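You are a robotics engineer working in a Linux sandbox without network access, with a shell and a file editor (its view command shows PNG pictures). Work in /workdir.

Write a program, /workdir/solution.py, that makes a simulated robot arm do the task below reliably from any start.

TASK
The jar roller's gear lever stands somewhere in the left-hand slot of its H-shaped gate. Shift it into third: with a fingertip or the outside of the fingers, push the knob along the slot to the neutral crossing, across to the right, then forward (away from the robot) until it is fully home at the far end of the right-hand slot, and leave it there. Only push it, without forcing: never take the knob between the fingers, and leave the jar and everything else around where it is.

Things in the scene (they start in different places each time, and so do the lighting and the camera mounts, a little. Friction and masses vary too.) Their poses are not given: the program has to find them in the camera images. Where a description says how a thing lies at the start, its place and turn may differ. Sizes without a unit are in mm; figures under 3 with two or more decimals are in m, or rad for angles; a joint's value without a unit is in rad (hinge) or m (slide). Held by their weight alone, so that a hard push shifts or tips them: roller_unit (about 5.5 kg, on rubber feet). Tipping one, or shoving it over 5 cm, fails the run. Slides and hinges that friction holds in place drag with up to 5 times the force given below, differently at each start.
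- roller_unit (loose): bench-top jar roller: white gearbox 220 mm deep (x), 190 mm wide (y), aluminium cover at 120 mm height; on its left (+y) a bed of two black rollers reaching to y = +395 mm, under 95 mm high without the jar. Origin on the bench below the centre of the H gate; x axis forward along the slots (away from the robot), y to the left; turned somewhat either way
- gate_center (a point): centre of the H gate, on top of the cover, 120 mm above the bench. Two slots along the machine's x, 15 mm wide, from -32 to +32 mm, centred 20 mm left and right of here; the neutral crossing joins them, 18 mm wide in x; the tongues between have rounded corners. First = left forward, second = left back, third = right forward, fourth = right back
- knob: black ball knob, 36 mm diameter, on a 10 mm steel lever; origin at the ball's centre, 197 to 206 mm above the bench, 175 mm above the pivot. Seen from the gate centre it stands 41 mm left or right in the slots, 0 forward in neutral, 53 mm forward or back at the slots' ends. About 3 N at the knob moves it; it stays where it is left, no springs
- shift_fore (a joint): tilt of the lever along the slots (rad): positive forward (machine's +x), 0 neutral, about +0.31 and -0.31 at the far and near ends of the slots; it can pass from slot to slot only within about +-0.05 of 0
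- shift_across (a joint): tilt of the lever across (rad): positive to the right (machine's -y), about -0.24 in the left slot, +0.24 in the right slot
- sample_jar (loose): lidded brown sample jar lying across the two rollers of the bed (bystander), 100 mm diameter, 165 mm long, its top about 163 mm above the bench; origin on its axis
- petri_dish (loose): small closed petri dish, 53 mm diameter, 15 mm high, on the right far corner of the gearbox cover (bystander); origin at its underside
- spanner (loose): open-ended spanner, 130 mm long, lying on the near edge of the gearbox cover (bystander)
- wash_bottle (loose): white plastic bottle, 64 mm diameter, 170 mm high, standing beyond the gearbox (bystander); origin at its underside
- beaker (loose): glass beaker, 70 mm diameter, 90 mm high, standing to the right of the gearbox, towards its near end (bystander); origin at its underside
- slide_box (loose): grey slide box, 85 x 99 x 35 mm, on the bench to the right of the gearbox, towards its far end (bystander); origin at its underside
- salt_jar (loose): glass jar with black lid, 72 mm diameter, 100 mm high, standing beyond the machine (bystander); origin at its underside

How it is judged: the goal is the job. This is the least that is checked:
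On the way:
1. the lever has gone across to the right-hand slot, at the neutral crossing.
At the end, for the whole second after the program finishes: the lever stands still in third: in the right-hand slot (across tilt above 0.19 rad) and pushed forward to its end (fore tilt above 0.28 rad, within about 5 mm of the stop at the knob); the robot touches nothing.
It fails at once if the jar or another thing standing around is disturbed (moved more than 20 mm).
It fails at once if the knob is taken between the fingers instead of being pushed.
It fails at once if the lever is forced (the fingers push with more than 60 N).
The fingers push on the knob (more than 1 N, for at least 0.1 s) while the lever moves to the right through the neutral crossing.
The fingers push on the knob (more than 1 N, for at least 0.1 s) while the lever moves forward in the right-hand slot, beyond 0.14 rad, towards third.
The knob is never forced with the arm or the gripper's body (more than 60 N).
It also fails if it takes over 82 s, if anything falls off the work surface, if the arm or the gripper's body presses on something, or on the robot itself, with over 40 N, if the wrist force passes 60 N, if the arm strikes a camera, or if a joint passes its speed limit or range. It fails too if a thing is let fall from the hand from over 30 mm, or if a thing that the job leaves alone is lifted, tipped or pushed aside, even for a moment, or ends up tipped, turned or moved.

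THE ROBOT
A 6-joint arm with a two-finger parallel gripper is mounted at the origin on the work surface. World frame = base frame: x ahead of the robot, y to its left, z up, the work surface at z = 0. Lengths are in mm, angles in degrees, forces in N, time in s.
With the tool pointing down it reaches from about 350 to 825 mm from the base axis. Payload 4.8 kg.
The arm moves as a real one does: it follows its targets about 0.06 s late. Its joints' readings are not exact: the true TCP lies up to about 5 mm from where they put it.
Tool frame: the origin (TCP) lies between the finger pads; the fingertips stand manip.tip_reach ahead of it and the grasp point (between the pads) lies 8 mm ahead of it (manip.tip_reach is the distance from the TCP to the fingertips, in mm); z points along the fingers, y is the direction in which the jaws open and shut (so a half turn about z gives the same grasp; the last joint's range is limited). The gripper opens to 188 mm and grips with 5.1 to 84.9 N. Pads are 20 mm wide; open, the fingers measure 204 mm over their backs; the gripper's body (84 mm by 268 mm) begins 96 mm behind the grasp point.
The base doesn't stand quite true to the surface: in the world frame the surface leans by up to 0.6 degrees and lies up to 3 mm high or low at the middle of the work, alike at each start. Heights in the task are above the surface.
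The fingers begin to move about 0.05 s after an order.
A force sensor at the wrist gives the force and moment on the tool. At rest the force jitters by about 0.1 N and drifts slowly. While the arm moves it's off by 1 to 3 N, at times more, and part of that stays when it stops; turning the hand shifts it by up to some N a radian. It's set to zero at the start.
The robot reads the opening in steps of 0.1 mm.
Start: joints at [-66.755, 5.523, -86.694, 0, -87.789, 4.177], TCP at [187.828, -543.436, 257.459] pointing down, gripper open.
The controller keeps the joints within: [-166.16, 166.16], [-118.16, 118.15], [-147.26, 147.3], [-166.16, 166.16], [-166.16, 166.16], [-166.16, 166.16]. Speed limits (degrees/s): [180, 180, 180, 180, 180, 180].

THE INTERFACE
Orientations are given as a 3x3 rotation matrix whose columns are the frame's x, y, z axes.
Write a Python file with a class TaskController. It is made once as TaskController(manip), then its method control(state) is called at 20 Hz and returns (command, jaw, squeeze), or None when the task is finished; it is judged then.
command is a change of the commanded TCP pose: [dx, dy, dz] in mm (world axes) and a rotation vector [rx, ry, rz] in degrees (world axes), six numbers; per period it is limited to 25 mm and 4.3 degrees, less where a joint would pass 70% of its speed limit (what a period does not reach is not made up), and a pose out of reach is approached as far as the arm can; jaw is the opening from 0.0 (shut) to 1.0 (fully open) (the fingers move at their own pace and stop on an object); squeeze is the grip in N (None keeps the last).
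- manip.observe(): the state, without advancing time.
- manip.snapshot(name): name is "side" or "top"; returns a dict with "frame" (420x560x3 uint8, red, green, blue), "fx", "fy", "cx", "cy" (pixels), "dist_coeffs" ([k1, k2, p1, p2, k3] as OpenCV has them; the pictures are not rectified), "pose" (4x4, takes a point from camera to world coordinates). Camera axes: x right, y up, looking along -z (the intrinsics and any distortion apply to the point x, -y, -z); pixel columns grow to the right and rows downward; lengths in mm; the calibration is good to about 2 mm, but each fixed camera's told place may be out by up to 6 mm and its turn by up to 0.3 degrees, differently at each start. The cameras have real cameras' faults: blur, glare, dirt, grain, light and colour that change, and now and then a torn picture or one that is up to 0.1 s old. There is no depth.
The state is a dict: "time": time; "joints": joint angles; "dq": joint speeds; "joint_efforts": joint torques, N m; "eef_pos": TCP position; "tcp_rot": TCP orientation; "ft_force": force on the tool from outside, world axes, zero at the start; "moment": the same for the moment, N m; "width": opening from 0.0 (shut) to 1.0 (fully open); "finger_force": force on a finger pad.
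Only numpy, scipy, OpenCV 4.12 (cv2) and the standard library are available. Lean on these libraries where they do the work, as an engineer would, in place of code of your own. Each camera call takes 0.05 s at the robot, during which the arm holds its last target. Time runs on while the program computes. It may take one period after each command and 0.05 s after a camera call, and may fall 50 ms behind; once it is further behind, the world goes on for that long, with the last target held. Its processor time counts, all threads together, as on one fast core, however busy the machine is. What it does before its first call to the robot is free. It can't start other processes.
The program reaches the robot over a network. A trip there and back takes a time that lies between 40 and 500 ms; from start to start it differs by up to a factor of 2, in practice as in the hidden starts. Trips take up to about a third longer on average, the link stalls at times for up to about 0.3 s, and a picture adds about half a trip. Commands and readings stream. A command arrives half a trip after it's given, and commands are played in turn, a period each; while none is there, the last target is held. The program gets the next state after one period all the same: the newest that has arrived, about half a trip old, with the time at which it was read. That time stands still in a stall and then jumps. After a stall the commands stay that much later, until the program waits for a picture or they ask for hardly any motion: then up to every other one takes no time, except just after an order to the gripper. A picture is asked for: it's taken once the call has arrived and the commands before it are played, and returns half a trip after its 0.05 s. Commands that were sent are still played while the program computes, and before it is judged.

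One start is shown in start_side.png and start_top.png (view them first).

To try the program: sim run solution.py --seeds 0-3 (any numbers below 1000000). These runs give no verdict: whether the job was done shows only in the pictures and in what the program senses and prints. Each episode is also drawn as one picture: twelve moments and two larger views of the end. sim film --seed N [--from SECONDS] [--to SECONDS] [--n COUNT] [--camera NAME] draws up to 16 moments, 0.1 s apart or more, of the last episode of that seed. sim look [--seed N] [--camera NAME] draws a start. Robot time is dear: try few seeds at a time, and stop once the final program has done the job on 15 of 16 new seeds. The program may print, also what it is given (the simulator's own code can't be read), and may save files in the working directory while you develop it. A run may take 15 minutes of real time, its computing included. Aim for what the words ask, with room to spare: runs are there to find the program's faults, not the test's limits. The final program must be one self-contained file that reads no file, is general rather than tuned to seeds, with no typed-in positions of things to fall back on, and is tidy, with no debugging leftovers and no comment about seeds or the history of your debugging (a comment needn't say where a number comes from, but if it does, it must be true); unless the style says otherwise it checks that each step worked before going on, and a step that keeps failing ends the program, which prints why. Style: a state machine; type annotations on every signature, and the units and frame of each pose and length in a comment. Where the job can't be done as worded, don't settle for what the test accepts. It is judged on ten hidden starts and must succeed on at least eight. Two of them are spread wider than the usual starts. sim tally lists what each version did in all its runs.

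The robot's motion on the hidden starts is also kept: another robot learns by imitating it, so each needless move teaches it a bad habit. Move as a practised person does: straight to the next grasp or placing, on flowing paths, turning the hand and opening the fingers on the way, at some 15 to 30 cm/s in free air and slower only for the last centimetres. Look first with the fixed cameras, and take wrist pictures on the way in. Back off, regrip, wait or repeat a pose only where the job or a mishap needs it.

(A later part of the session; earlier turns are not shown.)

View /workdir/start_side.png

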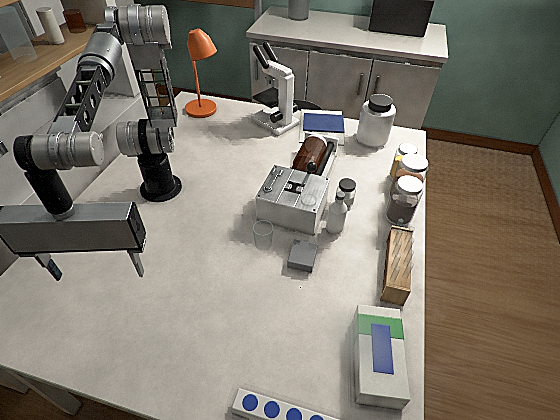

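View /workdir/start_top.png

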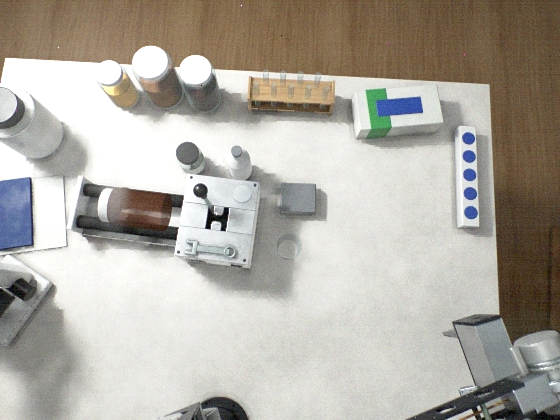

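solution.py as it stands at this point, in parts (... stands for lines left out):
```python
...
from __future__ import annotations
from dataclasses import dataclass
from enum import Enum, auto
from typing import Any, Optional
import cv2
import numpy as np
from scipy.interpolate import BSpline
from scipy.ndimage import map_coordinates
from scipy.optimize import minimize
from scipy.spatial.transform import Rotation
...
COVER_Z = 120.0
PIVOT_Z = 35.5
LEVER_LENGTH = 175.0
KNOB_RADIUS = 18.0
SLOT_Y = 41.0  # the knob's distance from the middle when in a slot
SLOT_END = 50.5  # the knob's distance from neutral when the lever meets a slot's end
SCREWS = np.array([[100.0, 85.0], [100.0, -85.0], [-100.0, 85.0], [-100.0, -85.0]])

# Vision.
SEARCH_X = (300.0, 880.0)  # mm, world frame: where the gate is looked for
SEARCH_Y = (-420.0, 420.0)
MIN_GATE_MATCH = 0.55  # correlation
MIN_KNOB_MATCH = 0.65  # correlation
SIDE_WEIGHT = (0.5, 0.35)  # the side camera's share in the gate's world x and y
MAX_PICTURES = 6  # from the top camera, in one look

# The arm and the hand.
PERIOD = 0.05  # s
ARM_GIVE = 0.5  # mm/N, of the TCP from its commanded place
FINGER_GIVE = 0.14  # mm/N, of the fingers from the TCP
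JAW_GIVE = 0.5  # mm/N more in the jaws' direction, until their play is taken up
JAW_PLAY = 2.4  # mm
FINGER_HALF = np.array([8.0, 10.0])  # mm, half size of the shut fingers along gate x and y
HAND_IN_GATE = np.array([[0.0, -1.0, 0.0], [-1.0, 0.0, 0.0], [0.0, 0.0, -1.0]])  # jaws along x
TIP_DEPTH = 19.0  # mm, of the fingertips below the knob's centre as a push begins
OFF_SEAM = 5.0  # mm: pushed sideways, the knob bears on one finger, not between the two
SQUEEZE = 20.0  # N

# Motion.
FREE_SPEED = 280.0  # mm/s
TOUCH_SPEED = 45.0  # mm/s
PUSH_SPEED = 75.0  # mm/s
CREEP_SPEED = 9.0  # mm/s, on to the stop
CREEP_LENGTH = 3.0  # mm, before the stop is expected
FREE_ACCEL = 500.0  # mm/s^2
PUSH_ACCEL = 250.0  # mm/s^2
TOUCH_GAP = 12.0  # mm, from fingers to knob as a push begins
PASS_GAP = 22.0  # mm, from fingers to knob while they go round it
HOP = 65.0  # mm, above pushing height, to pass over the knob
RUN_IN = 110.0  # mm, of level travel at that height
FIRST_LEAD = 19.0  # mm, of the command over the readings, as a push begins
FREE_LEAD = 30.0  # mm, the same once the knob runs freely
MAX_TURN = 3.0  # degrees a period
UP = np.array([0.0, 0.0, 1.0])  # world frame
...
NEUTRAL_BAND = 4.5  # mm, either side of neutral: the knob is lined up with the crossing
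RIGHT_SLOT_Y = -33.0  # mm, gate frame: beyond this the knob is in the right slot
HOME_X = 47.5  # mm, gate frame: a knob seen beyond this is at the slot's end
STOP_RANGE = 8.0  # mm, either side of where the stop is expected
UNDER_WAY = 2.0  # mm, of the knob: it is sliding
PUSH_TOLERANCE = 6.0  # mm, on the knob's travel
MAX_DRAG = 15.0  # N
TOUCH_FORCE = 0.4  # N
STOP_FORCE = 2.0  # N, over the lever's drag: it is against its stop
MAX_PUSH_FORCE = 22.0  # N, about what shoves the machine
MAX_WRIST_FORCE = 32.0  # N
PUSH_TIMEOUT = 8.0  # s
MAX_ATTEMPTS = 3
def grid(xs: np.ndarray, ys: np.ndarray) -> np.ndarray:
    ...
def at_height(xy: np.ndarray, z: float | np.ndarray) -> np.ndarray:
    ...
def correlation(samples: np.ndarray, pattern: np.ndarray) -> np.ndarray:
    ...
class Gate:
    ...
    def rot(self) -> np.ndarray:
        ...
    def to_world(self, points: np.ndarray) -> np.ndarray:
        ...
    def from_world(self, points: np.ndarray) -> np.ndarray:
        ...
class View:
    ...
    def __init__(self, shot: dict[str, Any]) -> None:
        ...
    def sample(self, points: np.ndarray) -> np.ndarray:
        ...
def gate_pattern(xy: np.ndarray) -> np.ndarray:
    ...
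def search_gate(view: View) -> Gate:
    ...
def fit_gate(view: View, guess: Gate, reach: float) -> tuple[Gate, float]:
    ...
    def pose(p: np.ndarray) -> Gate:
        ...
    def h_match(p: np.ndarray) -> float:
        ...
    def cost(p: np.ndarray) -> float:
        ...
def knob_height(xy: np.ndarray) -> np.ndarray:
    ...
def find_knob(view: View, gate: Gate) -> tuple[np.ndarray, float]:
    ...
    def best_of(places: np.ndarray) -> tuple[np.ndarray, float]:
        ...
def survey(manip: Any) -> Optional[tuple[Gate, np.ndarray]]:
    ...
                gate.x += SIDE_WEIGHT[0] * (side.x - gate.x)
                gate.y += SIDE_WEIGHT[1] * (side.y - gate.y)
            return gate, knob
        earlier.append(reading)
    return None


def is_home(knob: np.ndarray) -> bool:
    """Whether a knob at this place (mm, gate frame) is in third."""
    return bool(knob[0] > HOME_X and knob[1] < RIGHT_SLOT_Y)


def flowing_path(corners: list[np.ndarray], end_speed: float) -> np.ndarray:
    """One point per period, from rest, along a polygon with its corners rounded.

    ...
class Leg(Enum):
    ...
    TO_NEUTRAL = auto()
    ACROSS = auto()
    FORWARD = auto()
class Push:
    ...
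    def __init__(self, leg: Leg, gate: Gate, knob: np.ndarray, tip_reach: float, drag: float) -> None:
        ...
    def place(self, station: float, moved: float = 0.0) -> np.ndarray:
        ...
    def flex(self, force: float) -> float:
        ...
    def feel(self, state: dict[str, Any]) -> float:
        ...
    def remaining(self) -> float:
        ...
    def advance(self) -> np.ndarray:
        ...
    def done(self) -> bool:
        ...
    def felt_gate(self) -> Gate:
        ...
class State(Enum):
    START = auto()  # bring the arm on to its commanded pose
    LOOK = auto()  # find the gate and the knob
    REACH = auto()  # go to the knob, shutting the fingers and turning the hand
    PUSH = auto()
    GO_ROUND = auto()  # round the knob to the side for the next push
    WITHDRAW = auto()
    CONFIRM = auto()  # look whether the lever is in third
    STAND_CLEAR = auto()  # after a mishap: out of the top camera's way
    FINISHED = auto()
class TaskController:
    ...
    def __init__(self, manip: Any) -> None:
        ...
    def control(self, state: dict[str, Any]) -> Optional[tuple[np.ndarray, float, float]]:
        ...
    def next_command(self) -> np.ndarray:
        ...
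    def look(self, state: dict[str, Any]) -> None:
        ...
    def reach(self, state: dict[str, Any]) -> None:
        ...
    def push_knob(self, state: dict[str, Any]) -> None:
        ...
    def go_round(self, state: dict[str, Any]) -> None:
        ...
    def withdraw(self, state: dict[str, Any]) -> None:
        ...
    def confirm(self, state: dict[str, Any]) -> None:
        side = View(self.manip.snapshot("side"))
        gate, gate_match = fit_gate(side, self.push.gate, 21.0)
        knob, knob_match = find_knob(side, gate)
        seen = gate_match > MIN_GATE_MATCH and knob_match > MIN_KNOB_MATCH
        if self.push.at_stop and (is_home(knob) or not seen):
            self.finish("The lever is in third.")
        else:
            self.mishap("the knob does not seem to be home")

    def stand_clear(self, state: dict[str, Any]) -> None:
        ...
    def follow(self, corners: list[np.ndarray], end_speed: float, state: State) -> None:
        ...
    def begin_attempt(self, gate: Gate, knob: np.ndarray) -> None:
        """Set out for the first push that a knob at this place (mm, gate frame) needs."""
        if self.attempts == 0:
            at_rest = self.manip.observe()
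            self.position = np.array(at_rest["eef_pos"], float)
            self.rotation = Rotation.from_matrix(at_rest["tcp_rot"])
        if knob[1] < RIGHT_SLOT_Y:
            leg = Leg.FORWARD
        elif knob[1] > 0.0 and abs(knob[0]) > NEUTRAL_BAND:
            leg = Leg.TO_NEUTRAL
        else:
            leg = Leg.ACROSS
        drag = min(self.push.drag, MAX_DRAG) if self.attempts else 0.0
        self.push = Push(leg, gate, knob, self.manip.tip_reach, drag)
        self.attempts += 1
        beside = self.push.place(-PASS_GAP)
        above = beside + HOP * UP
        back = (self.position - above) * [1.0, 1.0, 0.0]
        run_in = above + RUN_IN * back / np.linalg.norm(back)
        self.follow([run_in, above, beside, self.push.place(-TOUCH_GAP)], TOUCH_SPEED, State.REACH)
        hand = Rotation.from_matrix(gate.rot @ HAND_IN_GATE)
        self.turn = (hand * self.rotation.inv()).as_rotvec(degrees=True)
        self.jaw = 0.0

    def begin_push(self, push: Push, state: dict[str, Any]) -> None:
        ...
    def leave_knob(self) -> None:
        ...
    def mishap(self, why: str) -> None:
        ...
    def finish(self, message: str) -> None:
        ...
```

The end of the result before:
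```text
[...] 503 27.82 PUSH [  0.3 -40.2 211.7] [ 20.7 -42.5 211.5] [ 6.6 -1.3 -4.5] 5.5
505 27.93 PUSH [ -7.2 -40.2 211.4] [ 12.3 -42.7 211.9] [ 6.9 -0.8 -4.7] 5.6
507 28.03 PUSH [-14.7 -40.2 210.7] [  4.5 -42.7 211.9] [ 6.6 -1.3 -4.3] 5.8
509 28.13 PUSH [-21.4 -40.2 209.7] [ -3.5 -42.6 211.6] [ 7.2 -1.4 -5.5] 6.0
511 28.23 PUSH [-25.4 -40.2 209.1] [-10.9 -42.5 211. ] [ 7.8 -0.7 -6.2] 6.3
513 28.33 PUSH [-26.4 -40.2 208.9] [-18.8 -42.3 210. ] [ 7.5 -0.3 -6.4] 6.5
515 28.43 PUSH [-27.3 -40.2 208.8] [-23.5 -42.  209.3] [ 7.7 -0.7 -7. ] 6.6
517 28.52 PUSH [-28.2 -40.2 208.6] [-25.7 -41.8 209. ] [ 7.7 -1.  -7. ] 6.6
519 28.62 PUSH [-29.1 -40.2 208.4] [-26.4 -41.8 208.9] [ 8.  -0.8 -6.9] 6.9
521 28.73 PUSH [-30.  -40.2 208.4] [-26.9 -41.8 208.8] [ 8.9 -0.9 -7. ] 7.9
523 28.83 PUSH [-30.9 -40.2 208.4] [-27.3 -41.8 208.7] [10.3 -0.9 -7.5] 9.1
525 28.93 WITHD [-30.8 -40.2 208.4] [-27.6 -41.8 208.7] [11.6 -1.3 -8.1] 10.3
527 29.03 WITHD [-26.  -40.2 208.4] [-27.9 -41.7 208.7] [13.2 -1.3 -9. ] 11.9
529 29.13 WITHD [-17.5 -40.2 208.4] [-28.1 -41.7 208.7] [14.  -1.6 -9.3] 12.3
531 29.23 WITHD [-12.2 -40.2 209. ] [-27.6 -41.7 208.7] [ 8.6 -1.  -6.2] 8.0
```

```bash
cd /workdir; python3 - <<'E'
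s=open('solution.py').read()
def rep(a,b):
    global s
    assert s.count(a)==1,a
    s=s.replace(a,b)
rep("CREEP_SPEED = 9.0","CREEP_SPEED = 7.0");rep("CREEP_LENGTH = 3.0","CREEP_LENGTH = 2.0")
rep('''def is_home(knob: np.ndarray) -> bool:
    """Whether a knob at this place (mm, gate frame) is in third."""
    return bool(knob[0] > HOME_X and''','''def is_home(knob: np.ndarray, slack: float = 0.0) -> bool:
    """Whether a knob seen at this place (mm, gate frame), give or take slack (mm), is in third."""
    return bool(knob[0] + slack > HOME_X and''')
rep("(is_home(knob) or not seen)","(is_home(knob, SIDE_SLACK) or not seen)")
rep("MAX_PICTURES =","SIDE_SLACK = 2.5  # mm, for the side camera's coarser view of the knob\nMAX_PICTURES =")
open('solution.py','w').write(s)
E
cat > audit3.py <<'E'

_B2=TaskController
class TaskController(_B2):
    def begin_attempt(s,g,k):
        global NEUTRAL_BAND
        print('look',g,k)
        NEUTRAL_BAND=100 if s.attempts==0 else 4.5
        if s.attempts==1: g.x-=6; g.y+=7
        if s.attempts==2: g.x+=6; g.y-=7
        super().begin_attempt(g,k)
    def begin_push(s,p,st):
        if s.attempts==2 and p.leg is Leg.ACROSS: return s.mishap('injected')
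        super().begin_push(p,st)
E
cat solution.py devtail.py audit3.py > dev2.py; sim run dev2.py --seeds 3 | grep -v drawn
time (for s in $(seq 200 259); do sim look --seed $s --camera top >/dev/null; done); ls pics | grep look | head -5
cat > t2.py <<'E'
import pickle,glob
from solution import *
np.set_printoptions(precision=1,suppress=True)
s=pickle.load(open('data/g02.pkl','rb'))['shots'][0][1];T=[]
for f in sorted(glob.glob('pics/look_2??*.png')):
    s['frame']=cv2.imread(f)[...,::-1].copy();v=View(s);g,m=fit_gate(v,search_gate(v),3);k,km=find_knob(v,g)
    print(f[10:13],np.array([g.x,g.y,np.degrees(g.yaw)]),'%.2f'%m,k,'%.2f'%km)
    a=np.arange(120,-120,-1.5);T.append(v.sample(g.to_world(at_height(grid(a,a),120.))).astype('u1'))
cv2.imwrite('z.png',cv2.vconcat([cv2.hconcat(T[i:i+10]) for i in range(0,60,10)]))
E
python3 t2.py
```

View /workdir/z.png

```text
seed 3: ran (26.07 s, 0.06 s of it while the program computed)
  peaks (forces smoothed over 0.04 s; joint_speed as a share of its limit): {'wrist_N': 23.43, 'joint_speed': 0.25}
  printed:
    look Gate(x=np.float64(568.3702827864179), y=np.float64(-55.00042975170366), yaw=np.float64(-0.08491521909709804)) [41.6 39.4]
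    Attempt 1: the lever is jammed.
    look Gate(x=np.float64(567.2327697035387), y=np.float64(-59.54402694152569), yaw=np.float64(-0.08943185769746445)) [42.  34.2]
    Attempt 2: injected.
    look Gate(x=np.float64(567.1695889534892), y=np.float64(-59.59056000712291), yaw=np.float64(-0.0897115569162554)) [ 1.2 35.2]
    The lever is in third.
    568_-55 yaw -5 maxF 23.5 start [ 189.2 -542.4  257.3]
    ACROSS [41.6 39.4] contact -2.0 travel 80.4 moved 4.4 drag 23.5 stop 0
    TO_NEUTRAL [42.  34.2] contact -3.5 travel 42.0 moved 42.5 drag 5.3 stop 0
    ACROSS [ 1.2 35.2] contact -8.4 travel 76.2 moved 78.3 drag 3.4 stop 0
    FORWARD [  1.2 -41. ] contact -11.7 travel 49.3 moved 48.3 drag 5.6 stop 1
    side 0.75 [ 48.8 -42.4] 0.95 shots 10 unit moved [-1.2 -4.4]
1 run
look_1.png
look_10.png
look_11.png
look_12.png
look_13.png

real	6m29.954s
user	0m3.089s
sys	0m0.792s
Traceback (most recent call last):
  File "/workdir/t2.py", line 9, in <module>
    cv2.imwrite('z.png',cv2.vconcat([cv2.hconcat(T[i:i+10]) for i in range(0,60,10)]))
    ~~~~~~~~~~~^^^^^^^^^^^^^^^^^^^^^^^^^^^^^^^^^^^^^^^^^^^^^^^^^^^^^^^^^^^^^^^^^^^^^^^
cv2.error: OpenCV(4.12.0) /io/opencv/modules/imgcodecs/src/loadsave.cpp:1146: error: (-215:Assertion failed) !_img.empty() in function 'imwrite'
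```

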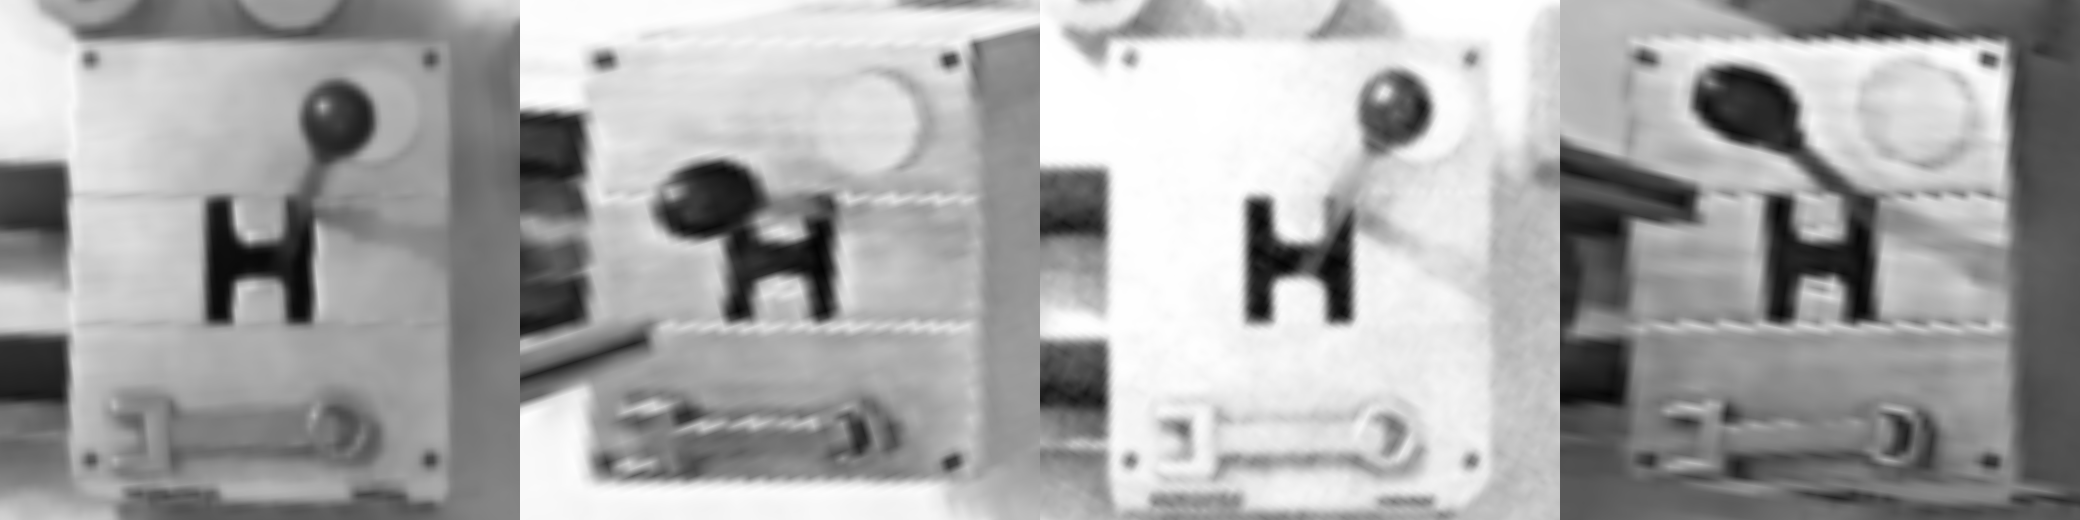

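```bash
cd /workdir; sed -i "s#sorted(glob.glob('pics/look_2??\*.png'))#['pics/look_%d.png'%i for i in range(4,64)]#" t2.py; python3 t2.py
```

View /workdir/z.png

```text
4.p [563.   50.   -2.8] 0.92 [23.6 37.4] 0.95
5.p [535.1 -27.9 -17.5] 0.93 [ 6.4 39.8] 0.96
6.p [ 552.6 -151.2   -1.7] 0.83 [-26.2  42.4] 0.96
7.p [667.4 -22.6  13.2] 0.84 [ 7.6 42.8] 0.90
8.p [506.1  31.4   0.1] 0.91 [-6.  42.8] 0.95
9.p [ 631.3 -228.5  -24.6] 0.94 [39.4 40.2] 0.93
10. [527.8 -51.7  -6.2] 0.89 [-39.4  40.2] 0.99
11. [530.5 -67.5   2.9] 0.90 [20.6 40.8] 0.98
12. [651.7 -73.1 -25.4] 0.93 [48.4 37.6] 0.91
13. [522.4   7.1 -43. ] 0.95 [13.8 42.8] 0.96
14. [ 472.8 -115.    -2.3] 0.82 [-24.   41.2] 0.98
15. [635.6  14.9  -5.3] 0.92 [47.2 37.4] 0.93
16. [ 414.7 -185.   -27.7] 0.79 [ 3.4 41.6] 0.95
17. [501.2 -38.    0. ] 0.86 [ 7.2 38.6] 0.96
18. [ 499.1 -116.5   -0.8] 0.83 [-38.2  42. ] 0.95
19. [ 528.4 -103.5   16.9] 0.82 [-25.2  39.4] 0.97
20. [575.5 -60.3 -26.7] 0.83 [17.6 39.8] 0.94
21. [657.4 -63.6 -14.1] 0.92 [18.4 40.4] 0.94
22. [587.4 -84.2 -12.9] 0.93 [40.2 38.2] 0.96
23. [ 522.7 -156.2    8.8] 0.94 [43.4 39. ] 0.97
24. [ 628.4 -145.2   -0.5] 0.75 [ 2.2 42.4] 0.96
25. [ 598.3 -213.8   -7.9] 0.82 [ 5.6 39.8] 0.99
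26. [576.3  20.  -10.6] 0.94 [49.2 39.4] 0.93
27. [535.4  34.7 -12.1] 0.91 [39.8 40.2] 0.94
28. [ 621.5 -156.9  -14.2] 0.85 [-18.8  40.8] 0.96
29. [489.8 -91.2 -23.4] 0.84 [-16.8  37.2] 0.98
30. [639.9 -33.1 -11.8] 0.93 [43.4 38.2] 0.94
31. [512.8 -36.5   4.8] 0.91 [-46.4  42.8] 0.98
32. [ 475.1 -205.5  -10.6] 0.82 [-14.2  43.2] 0.97
33. [476.8 -98.8 -29. ] 0.89 [31.2 42. ] 0.94
34. [ 619.6 -166.4   -2.2] 0.82 [ 5.2 41.2] 0.94
35. [647.5 -56.1   1.6] 0.95 [33.8 42.4] 0.95
36. [ 559.4 -101.2  -20. ] 0.85 [-18.  39.] 0.92
37. [ 520.2 -134.2   -2. ] 0.82 [-24.8  38.2] 0.96
38. [539.5   4.9  -3.7] 0.92 [42.4 37.8] 0.96
39. [ 489.9 -122.5   -7.8] 0.86 [-21.4  39.4] 0.95
40. [ 622.1 -162.5   -8.8] 0.83 [ 4.4 42.8] 0.96
41. [ 603.2 -223.4    3.6] 0.86 [-35.6  44.6] 0.95
42. [613.5 -95.  -22.2] 0.87 [-50.2  39. ] 0.91
43. [512.3 -81.9 -18.9] 0.77 [-16.6  42. ] 0.92
44. [553.5 -88.8   5.9] 0.89 [29.6 39.4] 0.96
45. [ 621.1 -198.6   -6.8] 0.78 [-45.8  40.8] 0.95
46. [497.5  -7.  -27. ] 0.93 [-31.4  40.8] 0.96
47. [524.4 -56.1  -8.9] 0.90 [18. 39.] 0.96
48. [633.4 -56.3  -1.2] 0.88 [-34.2  41.6] 0.98
49. [642.9  35.8 -17.4] 0.93 [-27.  39.] 0.95
50. [ 599.2 -224.1  -15.2] 0.83 [11.2 41.2] 0.97
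51. [ 636.  -115.7  -14.7] 0.92 [ 5.2 41.6] 0.95
52. [540.3 -16.2  -2.7] 0.91 [-9.4 44.6] 0.93
53. [589.6  40.   -7.9] 0.94 [-8.2 42.8] 0.97
54. [566.5 -54.3  -3.4] 0.82 [-33.8  36.8] 0.98
55. [639.5 -33.3  -8.2] 0.89 [ 9.4 43.8] 0.95
56. [516.1  44.4  10.2] 0.85 [-14.6  41.2] 0.92
57. [646.1  -1.    6.3] 0.86 [-0.4 39. ] 0.96
58. [ 643.2 -167.4   -4.6] 0.85 [ 6. 42.] 0.96
59. [ 529.9 -143.9  -15.6] 0.84 [-34.2  42. ] 0.97
60. [552.8 -34.4 -33.7] 0.93 [-0.4 41.6] 0.95
61. [581.3  96.1  34.5] 0.82 [-0.4 40.4] 0.97
62. [599.4 -80.  -33.7] 0.88 [38.2 37. ] 0.89
63. [508.4  42.1  13.4] 0.91 [ 2.6 43. ] 0.94
```

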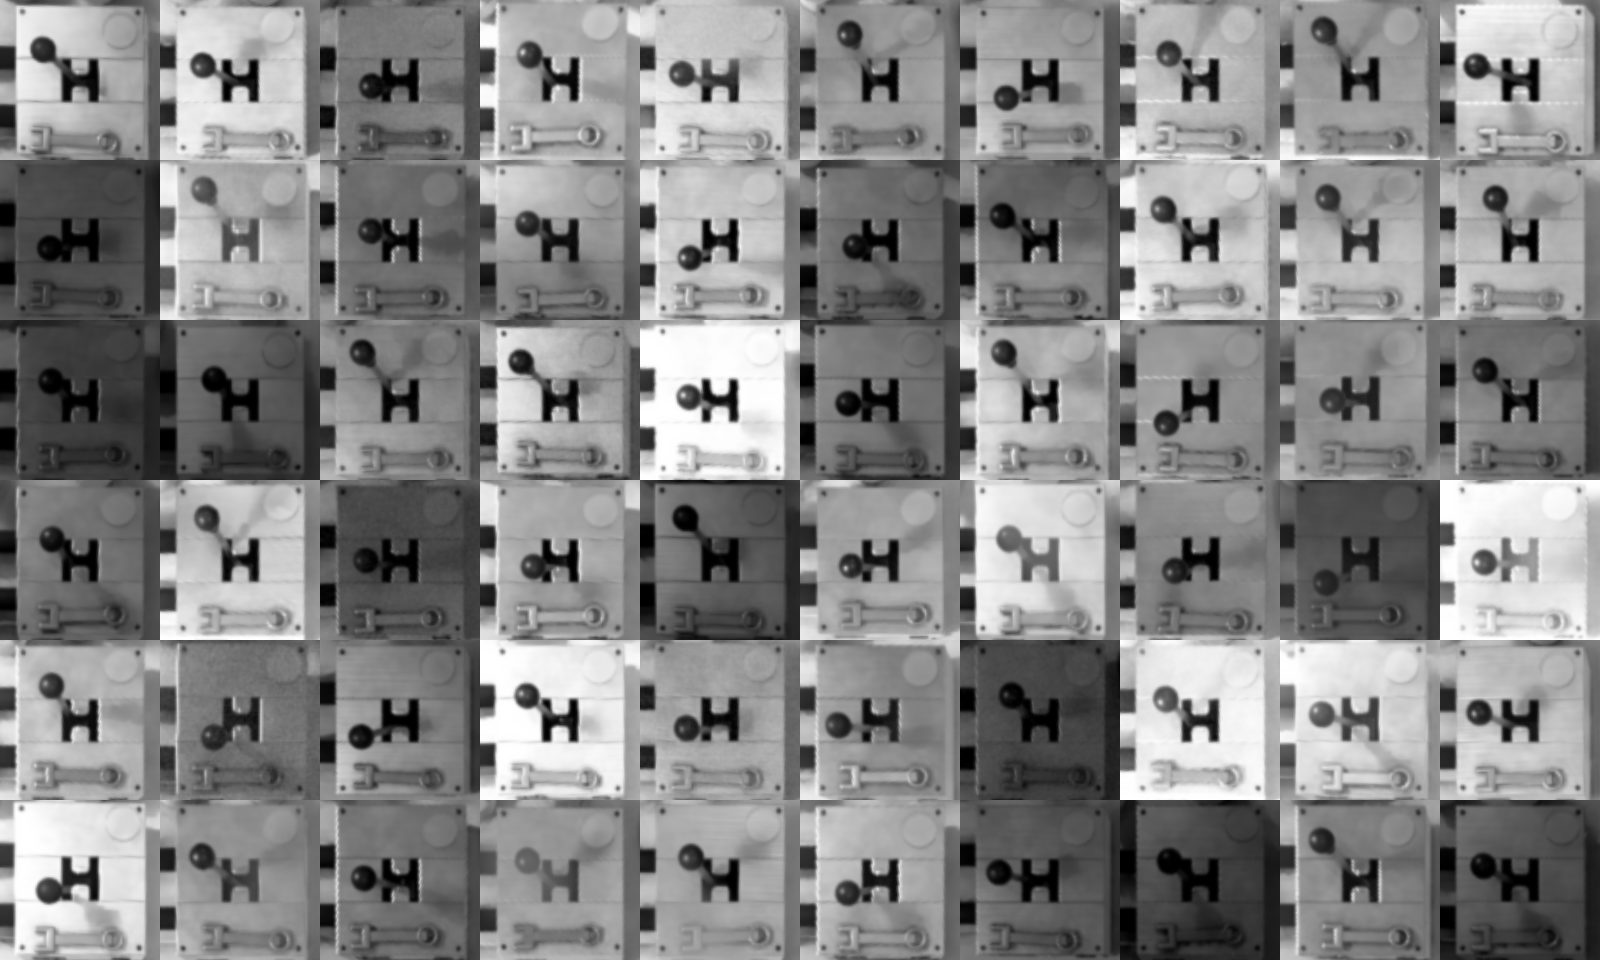

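```bash
cd /workdir; python3 - <<'E'
import pickle,glob,numpy as np
np.set_printoptions(precision=0,suppress=True)
R=[]
for f in glob.glob('logs/*.pkl'):
    for st,*_ in pickle.load(open(f,'rb'))[0]:
        p=st['eef_pos']
        if p[1]>-300:R.append([np.hypot(*p[:2]),p[2],*st['joints']])
R=np.array(R);R=R[np.argsort(R[:,0])];print(R[np.linspace(0,len(R)-1,8).astype(int)]);print(R.min(0),R.max(0))
s=open('solution.py').read()
a='''        if self.attempts == 0:
            at_rest = self.manip.observe()
            self.position = np.array(at_rest["eef_pos"], float)
            self.rotation = Rotation.from_matrix(at_rest["tcp_rot"])
'''
assert a in s
s=s.replace(a,'''        at_rest = self.manip.observe()
        self.position = np.array(at_rest["eef_pos"], float)
        self.rotation = Rotation.from_matrix(at_rest["tcp_rot"])
''')
open('solution.py','w').write(s)
E
cat solution.py
```

```text
[[ 349.  269.   -9.  -30. -115.   -0.  -94.   71.]
 [ 467.  266.  -29.  -11. -102.   -0.  -89.   54.]
 [ 517.  209.    9.   -3. -100.   -0.  -82.  104.]
 [ 546.  213.   12.    2.  -96.    0.  -83.  107.]
 [ 566.  208.    7.    5.  -93.   -0.  -83.  102.]
 [ 586.  203.   -2.    8.  -90.    0.  -82.   97.]
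 [ 610.  201.    4.   11.  -86.    1.  -82.   98.]
 [ 685.  240.   -7.   22.  -69.   -0.  -88.   99.]]
[ 349.  196.  -41.  -30. -118.   -1.  -94.   35.] [685. 279.  20.  22. -68.   1. -81. 127.]
"""Shift the jar roller's gear lever into third by pushing its knob with the shut fingers.

The fixed cameras give the gate's pose and the knob's place in it. Each push (along the left
slot to neutral, across, forward) is measured from where the fingers first touch the knob,
which takes out the errors of the cameras' mounts and of the arm's readings.

Frames. World: the robot's base. Gate: origin on the bench below the centre of the H, x forward
along the slots, y to the left, z up. Lengths are in mm, forces in N and times in s.
"""

from __future__ import annotations

from dataclasses import dataclass
from enum import Enum, auto
from typing import Any, Optional

import cv2
import numpy as np
from scipy.interpolate import BSpline
from scipy.ndimage import map_coordinates
from scipy.optimize import minimize
from scipy.spatial.transform import Rotation

# The machine. Lengths in mm, gate frame.
COVER_Z = 120.0
PIVOT_Z = 35.5
LEVER_LENGTH = 175.0
KNOB_RADIUS = 18.0
SLOT_Y = 41.0  # the knob's distance from the middle when in a slot
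SLOT_END = 50.5  # the knob's distance from neutral when the lever meets a slot's end
SCREWS = np.array([[100.0, 85.0], [100.0, -85.0], [-100.0, 85.0], [-100.0, -85.0]])

# Vision.
SEARCH_X = (300.0, 880.0)  # mm, world frame: where the gate is looked for
SEARCH_Y = (-420.0, 420.0)
MIN_GATE_MATCH = 0.55  # correlation
MIN_KNOB_MATCH = 0.65  # correlation
SIDE_WEIGHT = (0.5, 0.35)  # the side camera's share in the gate's world x and y
SIDE_SLACK = 2.5  # mm, for the side camera's coarser view of the knob
MAX_PICTURES = 6  # from the top camera, in one look

# The arm and the hand.
PERIOD = 0.05  # s
ARM_GIVE = 0.5  # mm/N, of the TCP from its commanded place
FINGER_GIVE = 0.14  # mm/N, of the fingers from the TCP
JAW_GIVE = 0.5  # mm/N more in the jaws' direction, until their play is taken up
JAW_PLAY = 2.4  # mm
FINGER_HALF = np.array([8.0, 10.0])  # mm, half size of the shut fingers along gate x and y
HAND_IN_GATE = np.array([[0.0, -1.0, 0.0], [-1.0, 0.0, 0.0], [0.0, 0.0, -1.0]])  # jaws along x
TIP_DEPTH = 19.0  # mm, of the fingertips below the knob's centre as a push begins
OFF_SEAM = 5.0  # mm: pushed sideways, the knob bears on one finger, not between the two
SQUEEZE = 20.0  # N

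# Motion.
FREE_SPEED = 280.0  # mm/s
TOUCH_SPEED = 45.0  # mm/s
PUSH_SPEED = 75.0  # mm/s
CREEP_SPEED = 7.0  # mm/s, on to the stop
CREEP_LENGTH = 2.0  # mm, before the stop is expected
FREE_ACCEL = 500.0  # mm/s^2
PUSH_ACCEL = 250.0  # mm/s^2
TOUCH_GAP = 12.0  # mm, from fingers to knob as a push begins
PASS_GAP = 22.0  # mm, from fingers to knob while they go round it
HOP = 65.0  # mm, above pushing height, to pass over the knob
RUN_IN = 110.0  # mm, of level travel at that height
FIRST_LEAD = 19.0  # mm, of the command over the readings, as a push begins
FREE_LEAD = 30.0  # mm, the same once the knob runs freely
MAX_TURN = 3.0  # degrees a period
UP = np.array([0.0, 0.0, 1.0])  # world frame

# Checks.
NEUTRAL_BAND = 4.5  # mm, either side of neutral: the knob is lined up with the crossing
RIGHT_SLOT_Y = -33.0  # mm, gate frame: beyond this the knob is in the right slot
HOME_X = 47.5  # mm, gate frame: a knob seen beyond this is at the slot's end
STOP_RANGE = 8.0  # mm, either side of where the stop is expected
UNDER_WAY = 2.0  # mm, of the knob: it is sliding
PUSH_TOLERANCE = 6.0  # mm, on the knob's travel
MAX_DRAG = 15.0  # N
TOUCH_FORCE = 0.4  # N
STOP_FORCE = 2.0  # N, over the lever's drag: it is against its stop
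MAX_PUSH_FORCE = 22.0  # N, about what shoves the machine
MAX_WRIST_FORCE = 32.0  # N
PUSH_TIMEOUT = 8.0  # s
MAX_ATTEMPTS = 3


def grid(xs: np.ndarray, ys: np.ndarray) -> np.ndarray:
    """All pairs (x, y), as an array of shape (len(xs), len(ys), 2)."""
    return np.stack(np.meshgrid(xs, ys, indexing="ij"), axis=-1)


def at_height(xy: np.ndarray, z: float | np.ndarray) -> np.ndarray:
    """Points (..., 3) from places (..., 2) and heights; mm, any one frame."""
    return np.concatenate([xy, np.broadcast_to(z, xy.shape[:-1])[..., None]], axis=-1)


def correlation(samples: np.ndarray, pattern: np.ndarray) -> np.ndarray:
    """Normalised correlation of grey values with a pattern, along the last axis."""
    a = samples - samples.mean(axis=-1, keepdims=True)
    b = pattern - pattern.mean(axis=-1, keepdims=True)
    noise = 4.0 * a.shape[-1]  # keeps a blank patch from matching
    return (a * b).sum(axis=-1) / np.sqrt(((a * a).sum(axis=-1) + noise) * (b * b).sum(axis=-1))


@dataclass
class Gate:
    """The gate frame's pose in the world frame."""

    x: float  # mm
    y: float  # mm
    yaw: float  # rad

    @property
    def rot(self) -> np.ndarray:
        """The gate frame's axes, as columns, in the world frame."""
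        c, s = np.cos(self.yaw), np.sin(self.yaw)
        return np.array([[c, -s, 0.0], [s, c, 0.0], [0.0, 0.0, 1.0]])

    def to_world(self, points: np.ndarray) -> np.ndarray:
        """Points (..., 3) in mm, from the gate frame to the world frame."""
        return points @ self.rot.T + [self.x, self.y, 0.0]

    def from_world(self, points: np.ndarray) -> np.ndarray:
        """Points (..., 3) in mm, from the world frame to the gate frame."""
        return (points - [self.x, self.y, 0.0]) @ self.rot


class View:
    """One undistorted grey picture with its calibration."""

    def __init__(self, shot: dict[str, Any]) -> None:
        self.k = np.array([[shot["fx"], 0, shot["cx"]], [0, shot["fy"], shot["cy"]], [0, 0, 1.0]])
        self.pose = np.asarray(shot["pose"], float)  # camera to world, mm
        grey = cv2.cvtColor(shot["frame"], cv2.COLOR_RGB2GRAY).astype(np.float32)
        grey = cv2.undistort(grey, self.k, np.asarray(shot["dist_coeffs"], float))
        self.grey = cv2.GaussianBlur(grey, (0, 0), 0.6)

    def sample(self, points: np.ndarray) -> np.ndarray:
        """Grey values seen at points (..., 3); mm, world frame."""
        camera = (points - self.pose[:3, 3]) @ self.pose[:3, :3] * [1.0, -1.0, -1.0]
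        pixels = (camera / camera[..., 2:]) @ self.k.T
        return map_coordinates(self.grey, [pixels[..., 1], pixels[..., 0]], order=1, mode="nearest")


def gate_pattern(xy: np.ndarray) -> np.ndarray:
    """The cover's look, 0 in the H and 1 on the metal, at places (..., 2); mm, gate frame."""
    x, y = np.abs(xy[..., 0]), np.abs(xy[..., 1])
    slot = np.maximum(x - 32.0, np.abs(y - 20.0) - 7.5)
    crossing = np.maximum(x - 9.0, y - 20.0)
    return np.clip(0.5 + np.minimum(slot, crossing) / 5.0, 0.0, 1.0)


def search_gate(view: View) -> Gate:
    """The rough pose of the best match for the H anywhere on the bench."""
    step, half = 3.0, 48.0  # mm
    xs, ys = np.arange(*SEARCH_X, step), np.arange(*SEARCH_Y, step)
    plan = view.sample(at_height(grid(xs, ys), COVER_Z))
    span = np.arange(-half, half + 1.0, step)
    patch = at_height(grid(span, span), 0.0)
    matches = []
    for yaw in np.radians(np.arange(-72.0, 73.0, 6.0)):
        template = gate_pattern(Gate(0.0, 0.0, yaw).from_world(patch)).astype(np.float32)
        _, score, _, (col, row) = cv2.minMaxLoc(cv2.matchTemplate(plan, template, cv2.TM_CCOEFF_NORMED))
        matches.append((score, xs[row] + half, ys[col] + half, yaw))
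    return Gate(*max(matches)[1:])


def fit_gate(view: View, guess: Gate, reach: float) -> tuple[Gate, float]:
    """Fit the H and the cover's corner screws within about reach (mm) of a guess.

    Returns the pose and how well the H matches there.
    """
    span = np.arange(-42.0, 43.0, 3.0)
    h_points = at_height(grid(span, span).reshape(-1, 2), COVER_Z)
    h_look = gate_pattern(h_points)
    span = np.arange(-6.0, 7.0, 2.0)
    spot = grid(span, span).reshape(-1, 2)
    screw_points = at_height(SCREWS[:, None] + spot, COVER_Z + 1.0)
    screw_look = -np.exp(-(spot**2).sum(axis=1) / 18.0)

    def pose(p: np.ndarray) -> Gate:
        """The guess, moved by p: x and y in mm (world frame) and yaw in degrees."""
        return Gate(guess.x + p[0], guess.y + p[1], guess.yaw + np.radians(p[2]))

    def h_match(p: np.ndarray) -> float:
        return float(correlation(view.sample(pose(p).to_world(h_points)), h_look))

    def cost(p: np.ndarray) -> float:
        screws = correlation(view.sample(pose(p).to_world(screw_points)), screw_look)
        return -h_match(p) - 0.5 * float(np.maximum(screws, 0.0).mean())

    shifts = np.arange(-reach, reach + 1.0, 3.0)
    shift = max(at_height(grid(shifts, shifts).reshape(-1, 2), 0.0), key=h_match)
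    start = min((shift + [0.0, 0.0, turn] for turn in np.arange(-8.0, 8.1, 1.0)), key=cost)
    simplex = np.vstack([start, start + np.diag([1.5, 1.5, 0.7])])
    options = {"initial_simplex": simplex, "xatol": 0.05, "fatol": 1e-3}
    best = minimize(cost, start, method="Nelder-Mead", options=options).x
    return pose(best), h_match(best)


def knob_height(xy: np.ndarray) -> np.ndarray:
    """Height of the knob's centre at places (..., 2); mm, gate frame."""
    return PIVOT_Z + np.sqrt(LEVER_LENGTH**2 - (xy**2).sum(axis=-1))


def find_knob(view: View, gate: Gate) -> tuple[np.ndarray, float]:
    """The knob's place (x, y in mm, gate frame) and how well a dark ball matches there."""
    eye = gate.from_world(view.pose[:3, 3])  # mm, gate frame
    sight = eye - [0.0, 0.0, PIVOT_Z + LEVER_LENGTH]
    across_sight = np.linalg.svd(sight[None])[2][1:]
    radii, angles = grid(KNOB_RADIUS + np.array([-6.0, -3.0, 3.0, 6.0]),
                         np.linspace(0.0, 2.0 * np.pi, 20, endpoint=False)).reshape(-1, 2).T
    rings = (radii * [np.cos(angles), np.sin(angles)]).T @ across_sight  # mm, gate axes
    off_ball = 0.5 + 0.5 * np.tanh((radii - KNOB_RADIUS) / 3.0)

    def best_of(places: np.ndarray) -> tuple[np.ndarray, float]:
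        """The best of places (n, 2) in mm, gate frame, and its match."""
        points = at_height(places, knob_height(places))[:, None] + rings
        on_cover = eye + (points - eye) * (COVER_Z - eye[2]) / (points[..., 2:] - eye[2])
        scores = correlation(view.sample(gate.to_world(points)), off_ball * gate_pattern(on_cover))
        return places[np.argmax(scores)], float(scores.max())

    rough, _ = best_of(grid(np.arange(-57.0, 58.0, 3.0), np.arange(-48.0, 49.0, 3.0)).reshape(-1, 2))
    span = np.arange(-2.4, 2.5, 0.4)
    return best_of(rough + grid(span, span).reshape(-1, 2))


def survey(manip: Any) -> Optional[tuple[Gate, np.ndarray]]:
    """The gate and the knob's place (mm, gate frame), once two top pictures agree on them."""
    earlier: list[np.ndarray] = []
    for _ in range(MAX_PICTURES):
        top = View(manip.snapshot("top"))
        gate, gate_match = fit_gate(top, search_gate(top), 3.0)
        knob, knob_match = find_knob(top, gate)
        if gate_match < MIN_GATE_MATCH or knob_match < MIN_KNOB_MATCH:
            continue
        reading = np.array([gate.x, gate.y, np.degrees(gate.yaw), *knob])
        if any(np.abs(reading - other).max() < 2.0 for other in earlier):
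            side, side_match = fit_gate(View(manip.snapshot("side")), gate, 21.0)
            if side_match > MIN_GATE_MATCH and abs(side.yaw - gate.yaw) < np.radians(3.0):
                gate.x += SIDE_WEIGHT[0] * (side.x - gate.x)
                gate.y += SIDE_WEIGHT[1] * (side.y - gate.y)
            return gate, knob
        earlier.append(reading)
    return None


def is_home(knob: np.ndarray, slack: float = 0.0) -> bool:
    """Whether a knob seen at this place (mm, gate frame), give or take slack (mm), is in third."""
    return bool(knob[0] + slack > HOME_X and knob[1] < RIGHT_SLOT_Y)


def flowing_path(corners: list[np.ndarray], end_speed: float) -> np.ndarray:
    """One point per period, from rest, along a polygon with its corners rounded.

    Corners and points are in mm, world frame; end_speed is in mm/s.
    """
    spans = len(corners) - 2
    spline = BSpline(np.clip(np.arange(-2, spans + 3), 0, spans), np.array(corners), 2)
    u = np.linspace(0.0, spans, 600 * spans)
    points, tangent = spline(u), spline(u, 1)
    bend = np.linalg.norm(np.cross(tangent, spline(u, 2)), axis=1)
    radius = np.linalg.norm(tangent, axis=1) ** 3 / (bend + 1e-9)
    arc = np.r_[0.0, np.cumsum(np.linalg.norm(np.diff(points, axis=0), axis=1))]
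    cap = np.clip(FREE_ACCEL * radius, TOUCH_SPEED**2, FREE_SPEED**2)  # squared speeds
    cap[0], cap[-1] = 0.0, end_speed**2
    ramp = 2.0 * FREE_ACCEL * arc
    speeding_up = np.minimum.accumulate(cap - ramp) + ramp
    slowing_down = np.minimum.accumulate((cap + ramp)[::-1])[::-1] - ramp
    speed = np.sqrt(np.minimum(speeding_up, slowing_down).clip(min=0.0))
    times = np.r_[0.0, np.cumsum(2.0 * np.diff(arc) / (speed[1:] + speed[:-1]))]
    ticks = np.linspace(0.0, times[-1], int(np.ceil(times[-1] / PERIOD)) + 1)
    return spline(np.interp(ticks[1:], times, u))


class Leg(Enum):
    """The three pushes of the shift, in order."""

    TO_NEUTRAL = auto()
    ACROSS = auto()
    FORWARD = auto()


class Push:
    """One straight push of the knob, and what the fingers feel of it.

    A 'station' is the TCP's distance along the push, in mm, from where the fingers are expected
    to meet the knob.
    """

    def __init__(self, leg: Leg, gate: Gate, knob: np.ndarray, tip_reach: float, drag: float) -> None:
        """knob is its place (mm, gate frame); drag is the lever's as last felt (N)."""
        goals = {Leg.TO_NEUTRAL: (0.0, knob[1]), Leg.ACROSS: (knob[0], -SLOT_Y), Leg.FORWARD: (SLOT_END, knob[1])}
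        self.leg = leg
        self.gate = gate
        self.start = knob  # mm, gate frame
        self.goal = np.array(goals[leg])  # mm, gate frame
        self.travel = float(np.linalg.norm(self.goal - knob))  # mm
        self.heading = (self.goal - knob) / self.travel  # gate axes
        self.direction = gate.rot[:, :2] @ self.heading  # world axes
        self.tcp_rise = tip_reach - TIP_DEPTH  # mm, above the knob's centre
        self.origin = knob - self.heading * (KNOB_RADIUS + FINGER_HALF)  # station 0; mm, gate frame
        if leg is Leg.ACROSS:
            self.origin[0] -= OFF_SEAM
        self.station = -TOUCH_GAP  # commanded
        self.speed = TOUCH_SPEED  # mm/s, commanded
        self.measured = -PASS_GAP  # the newest station read
        self.contact = -PASS_GAP  # the station of first touch; until then, the least it can be
        self.touched = False
        self.moved = 0.0  # mm, of the knob
        self.drag = drag  # N, to keep the knob moving
        self.at_stop = False

    def place(self, station: float, moved: float = 0.0) -> np.ndarray:
        """The TCP (mm, world frame) at a station, with the knob moved so far (mm).

        The fingers rise and fall with the knob's arc and its roll, so as not to rub on it.
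        """
        height = knob_height(self.start + moved * self.heading) + moved * KNOB_RADIUS / LEVER_LENGTH
        return self.gate.to_world(np.r_[self.origin + station * self.heading, height + self.tcp_rise])

    def flex(self, force: float) -> float:
        """How far (mm) the fingers yield to a force (N)."""
        return FINGER_GIVE * force + (0.0 if self.leg is Leg.ACROSS else min(JAW_GIVE * force, JAW_PLAY))

    def feel(self, state: dict[str, Any]) -> float:
        """Take in a reading; returns the force on the fingers (N)."""
        force = 2.0 * abs(state["finger_force"])  # a load on one finger reads at half its size
        self.measured = float((state["eef_pos"] - self.place(0.0)) @ self.direction)
        surface = self.measured - self.flex(force)
        if not self.touched:
            self.touched = force > TOUCH_FORCE
            self.contact = max(surface, self.contact) if self.touched else surface
        if force > TOUCH_FORCE:
            near_goal = self.moved > self.travel - STOP_RANGE
            if near_goal and self.leg is Leg.FORWARD:
                self.at_stop |= force > 1.1 * self.drag + STOP_FORCE
            elif not near_goal or self.moved < UNDER_WAY:
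                self.drag = force
            self.moved = max(self.moved, surface - self.contact)
        return force

    def remaining(self) -> float:
        """How far (mm) the command has to go for the knob to come to rest at its goal."""
        give = ARM_GIVE * self.drag + self.flex(self.drag) if self.touched else 0.0
        return self.contact + self.travel + give - self.station

    def advance(self) -> np.ndarray:
        """The next commanded TCP (mm, world frame)."""
        to_stop = self.leg is Leg.FORWARD
        room = max(self.remaining() - (CREEP_LENGTH if to_stop else 0.0), 0.0)
        braking = max(min(np.sqrt(2.0 * PUSH_ACCEL * room), room / PERIOD), CREEP_SPEED if to_stop else 0.0)
        # The command never gets far ahead of the readings: that limits the force of a jam.
        lead = FREE_LEAD if self.moved > 15.0 else FIRST_LEAD
        leash = (max(self.measured, -TOUCH_GAP) + lead - self.station) / (2.0 * PERIOD)
        top_speed = PUSH_SPEED if self.touched else TOUCH_SPEED
        self.speed = max(0.0, min(top_speed, self.speed + PUSH_ACCEL * PERIOD, braking, leash))
        self.station += self.speed * PERIOD
        moved = self.travel - self.remaining() if self.touched else 0.0
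        return self.place(self.station, float(np.clip(moved, 0.0, self.travel)))

    def done(self) -> bool:
        """Whether the fingers should now ease off."""
        if self.leg is Leg.FORWARD:
            return self.at_stop or (self.touched and self.remaining() < -STOP_RANGE)
        return self.moved > UNDER_WAY and self.remaining() < 0.1

    def felt_gate(self) -> Gate:
        """The gate, shifted along the push to agree with where the knob was touched."""
        shift = self.contact * self.direction
        return Gate(self.gate.x + shift[0], self.gate.y + shift[1], self.gate.yaw)


class State(Enum):
    START = auto()  # bring the arm on to its commanded pose
    LOOK = auto()  # find the gate and the knob
    REACH = auto()  # go to the knob, shutting the fingers and turning the hand
    PUSH = auto()
    GO_ROUND = auto()  # round the knob to the side for the next push
    WITHDRAW = auto()
    CONFIRM = auto()  # look whether the lever is in third
    STAND_CLEAR = auto()  # after a mishap: out of the top camera's way
    FINISHED = auto()


class TaskController:
    """The state machine. Each state's method may lay out a path and may change the state."""

    def __init__(self, manip: Any) -> None:
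        self.manip = manip
        self.state = State.START
        self.attempts = 0
        self.jaw = 1.0
        self.position = np.zeros(3)  # commanded TCP; mm, world frame
        self.rotation = Rotation.identity()  # commanded TCP; world frame
        self.turn = np.zeros(3)  # rotation vector still to be commanded; degrees, world axes
        self.path: list[np.ndarray] = []  # TCP places still to be commanded; mm, world frame
        self.push: Push  # the one in hand
        self.coming: Push  # the one that the hand is going round to
        self.push_began = 0.0  # s
        self.handlers = {
            State.LOOK: self.look,
            State.REACH: self.reach,
            State.PUSH: self.push_knob,
            State.GO_ROUND: self.go_round,
            State.WITHDRAW: self.withdraw,
            State.CONFIRM: self.confirm,
            State.STAND_CLEAR: self.stand_clear,
        }

    def control(self, state: dict[str, Any]) -> Optional[tuple[np.ndarray, float, float]]:
        """One period's command (mm and degrees, world axes), jaw opening and squeeze (N)."""
        if self.state is State.START:
            # The first order to move settles the arm, so that it then reads its commanded pose.
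            self.state = State.LOOK
            return np.array([0.0, 0.0, 0.2, 0.0, 0.0, 0.0]), self.jaw, SQUEEZE
        near_things = self.state in (State.REACH, State.PUSH, State.GO_ROUND)
        if near_things and np.linalg.norm(state["ft_force"]) > MAX_WRIST_FORCE:
            self.mishap("the hand met something hard")
        else:
            self.handlers[self.state](state)
        if self.state is State.FINISHED:
            return None
        return self.next_command(), self.jaw, SQUEEZE

    def next_command(self) -> np.ndarray:
        """The step to the path's next point (mm) with its share of the turn (degrees), world axes."""
        if not self.path:
            return np.zeros(6)
        steps = np.diff([self.position, *self.path], axis=0)
        lengths = np.linalg.norm(steps, axis=1)
        turn = self.turn * min(1.0, lengths[0] / max(lengths.sum() - HOP, 1.0))
        turn *= min(1.0, MAX_TURN / max(np.linalg.norm(turn), 1e-9))
        self.turn = self.turn - turn
        self.position = self.path.pop(0)
        self.rotation = Rotation.from_rotvec(turn, degrees=True) * self.rotation
        return np.r_[steps[0], turn]

    # The states.

    def look(self, state: dict[str, Any]) -> None:
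        found = survey(self.manip)
        if found is None:
            self.finish("Failed: the top camera does not show the gate and the knob clearly.")
        elif is_home(found[1]):
            self.finish("The lever is in third.")
        elif self.attempts == MAX_ATTEMPTS:
            self.finish(f"Failed: the lever is not in third after {MAX_ATTEMPTS} attempts.")
        else:
            self.begin_attempt(*found)

    def reach(self, state: dict[str, Any]) -> None:
        if self.path:
            return
        if state["width"] > 0.02:
            self.mishap("the fingers did not shut")
        else:
            self.begin_push(self.push, state)

    def push_knob(self, state: dict[str, Any]) -> None:
        push = self.push
        force = push.feel(state)
        if push.touched and push.contact < -TOUCH_GAP - 6.0:
            self.mishap("the fingers touched something too soon")
        elif push.contact > TOUCH_GAP + 6.0:
            self.mishap("the fingers missed the knob")
        elif push.done():
            self.leave_knob()
        elif force > MAX_PUSH_FORCE or state["time"] - self.push_began > PUSH_TIMEOUT:
            self.mishap("the lever is jammed")
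        else:
            self.path = [push.advance()]

    def go_round(self, state: dict[str, Any]) -> None:
        push = self.push
        push.feel(state)  # the readings lag, so the end of the push is felt only now
        if self.path:
            return
        if abs(push.moved - push.travel) > PUSH_TOLERANCE:
            self.mishap(f"the knob moved {push.moved:.0f} mm instead of {push.travel:.0f} mm")
        else:
            self.begin_push(self.coming, state)

    def withdraw(self, state: dict[str, Any]) -> None:
        self.push.feel(state)
        if not self.path:
            self.state = State.CONFIRM

    def confirm(self, state: dict[str, Any]) -> None:
        side = View(self.manip.snapshot("side"))
        gate, gate_match = fit_gate(side, self.push.gate, 21.0)
        knob, knob_match = find_knob(side, gate)
        seen = gate_match > MIN_GATE_MATCH and knob_match > MIN_KNOB_MATCH
        if self.push.at_stop and (is_home(knob, SIDE_SLACK) or not seen):
            self.finish("The lever is in third.")
        else:
            self.mishap("the knob does not seem to be home")

    def stand_clear(self, state: dict[str, Any]) -> None:
        if not self.path:
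            self.state = State.LOOK

    # The changes of state.

    def follow(self, corners: list[np.ndarray], end_speed: float, state: State) -> None:
        """Enter a state, with a path by the corners (mm, world frame) that ends at end_speed (mm/s)."""
        self.path = list(flowing_path([self.position, *corners], end_speed))
        self.state = state

    def begin_attempt(self, gate: Gate, knob: np.ndarray) -> None:
        """Set out for the first push that a knob at this place (mm, gate frame) needs."""
        at_rest = self.manip.observe()
        self.position = np.array(at_rest["eef_pos"], float)
        self.rotation = Rotation.from_matrix(at_rest["tcp_rot"])
        if knob[1] < RIGHT_SLOT_Y:
            leg = Leg.FORWARD
        elif knob[1] > 0.0 and abs(knob[0]) > NEUTRAL_BAND:
            leg = Leg.TO_NEUTRAL
        else:
            leg = Leg.ACROSS
        drag = min(self.push.drag, MAX_DRAG) if self.attempts else 0.0
        self.push = Push(leg, gate, knob, self.manip.tip_reach, drag)
        self.attempts += 1
        beside = self.push.place(-PASS_GAP)
        above = beside + HOP * UP
        back = (self.position - above) * [1.0, 1.0, 0.0]
        run_in = above + RUN_IN * back / np.linalg.norm(back)
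        self.follow([run_in, above, beside, self.push.place(-TOUCH_GAP)], TOUCH_SPEED, State.REACH)
        hand = Rotation.from_matrix(gate.rot @ HAND_IN_GATE)
        self.turn = (hand * self.rotation.inv()).as_rotvec(degrees=True)
        self.jaw = 0.0

    def begin_push(self, push: Push, state: dict[str, Any]) -> None:
        """Go on into a push without stopping."""
        self.push, self.push_began, self.state = push, state["time"], State.PUSH
        self.push_knob(state)

    def leave_knob(self) -> None:
        """Ease off the knob, then go round it to the next push, or lift away after the last."""
        push = self.push
        off = push.place(push.contact + push.travel - 4.0, push.travel)
        clear = push.place(push.contact + push.travel - TOUCH_GAP - 2.0, push.travel)
        if push.leg is Leg.FORWARD:
            self.follow([off, clear, clear - 10.0 * push.direction + 45.0 * UP], 0.0, State.WITHDRAW)
            return
        self.coming = Push(Leg(push.leg.value + 1), push.felt_gate(), push.goal, self.manip.tip_reach, push.drag)
        beside = self.coming.place(-PASS_GAP)
        corner = beside + ((clear - beside) @ push.direction) * push.direction
        self.follow([off, clear, corner, beside, self.coming.place(-TOUCH_GAP)], TOUCH_SPEED, State.GO_ROUND)

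    def mishap(self, why: str) -> None:
        """Back off the knob, rise, and swing to the right for another look."""
        print(f"Attempt {self.attempts}: {why}.")
        gate = self.push.gate
        off = self.position - FREE_LEAD * self.push.direction
        up = np.r_[off[:2], max(off[2] + 10.0, PIVOT_Z + LEVER_LENGTH + HOP)]
        aside = Rotation.from_euler("z", -40.0, degrees=True).apply([gate.x, gate.y, up[2]])
        self.turn = np.zeros(3)
        self.follow([off, up, 0.8 * up + 0.2 * aside, aside], 0.0, State.STAND_CLEAR)

    def finish(self, message: str) -> None:
        print(message)
        self.state = State.FINISHED
```

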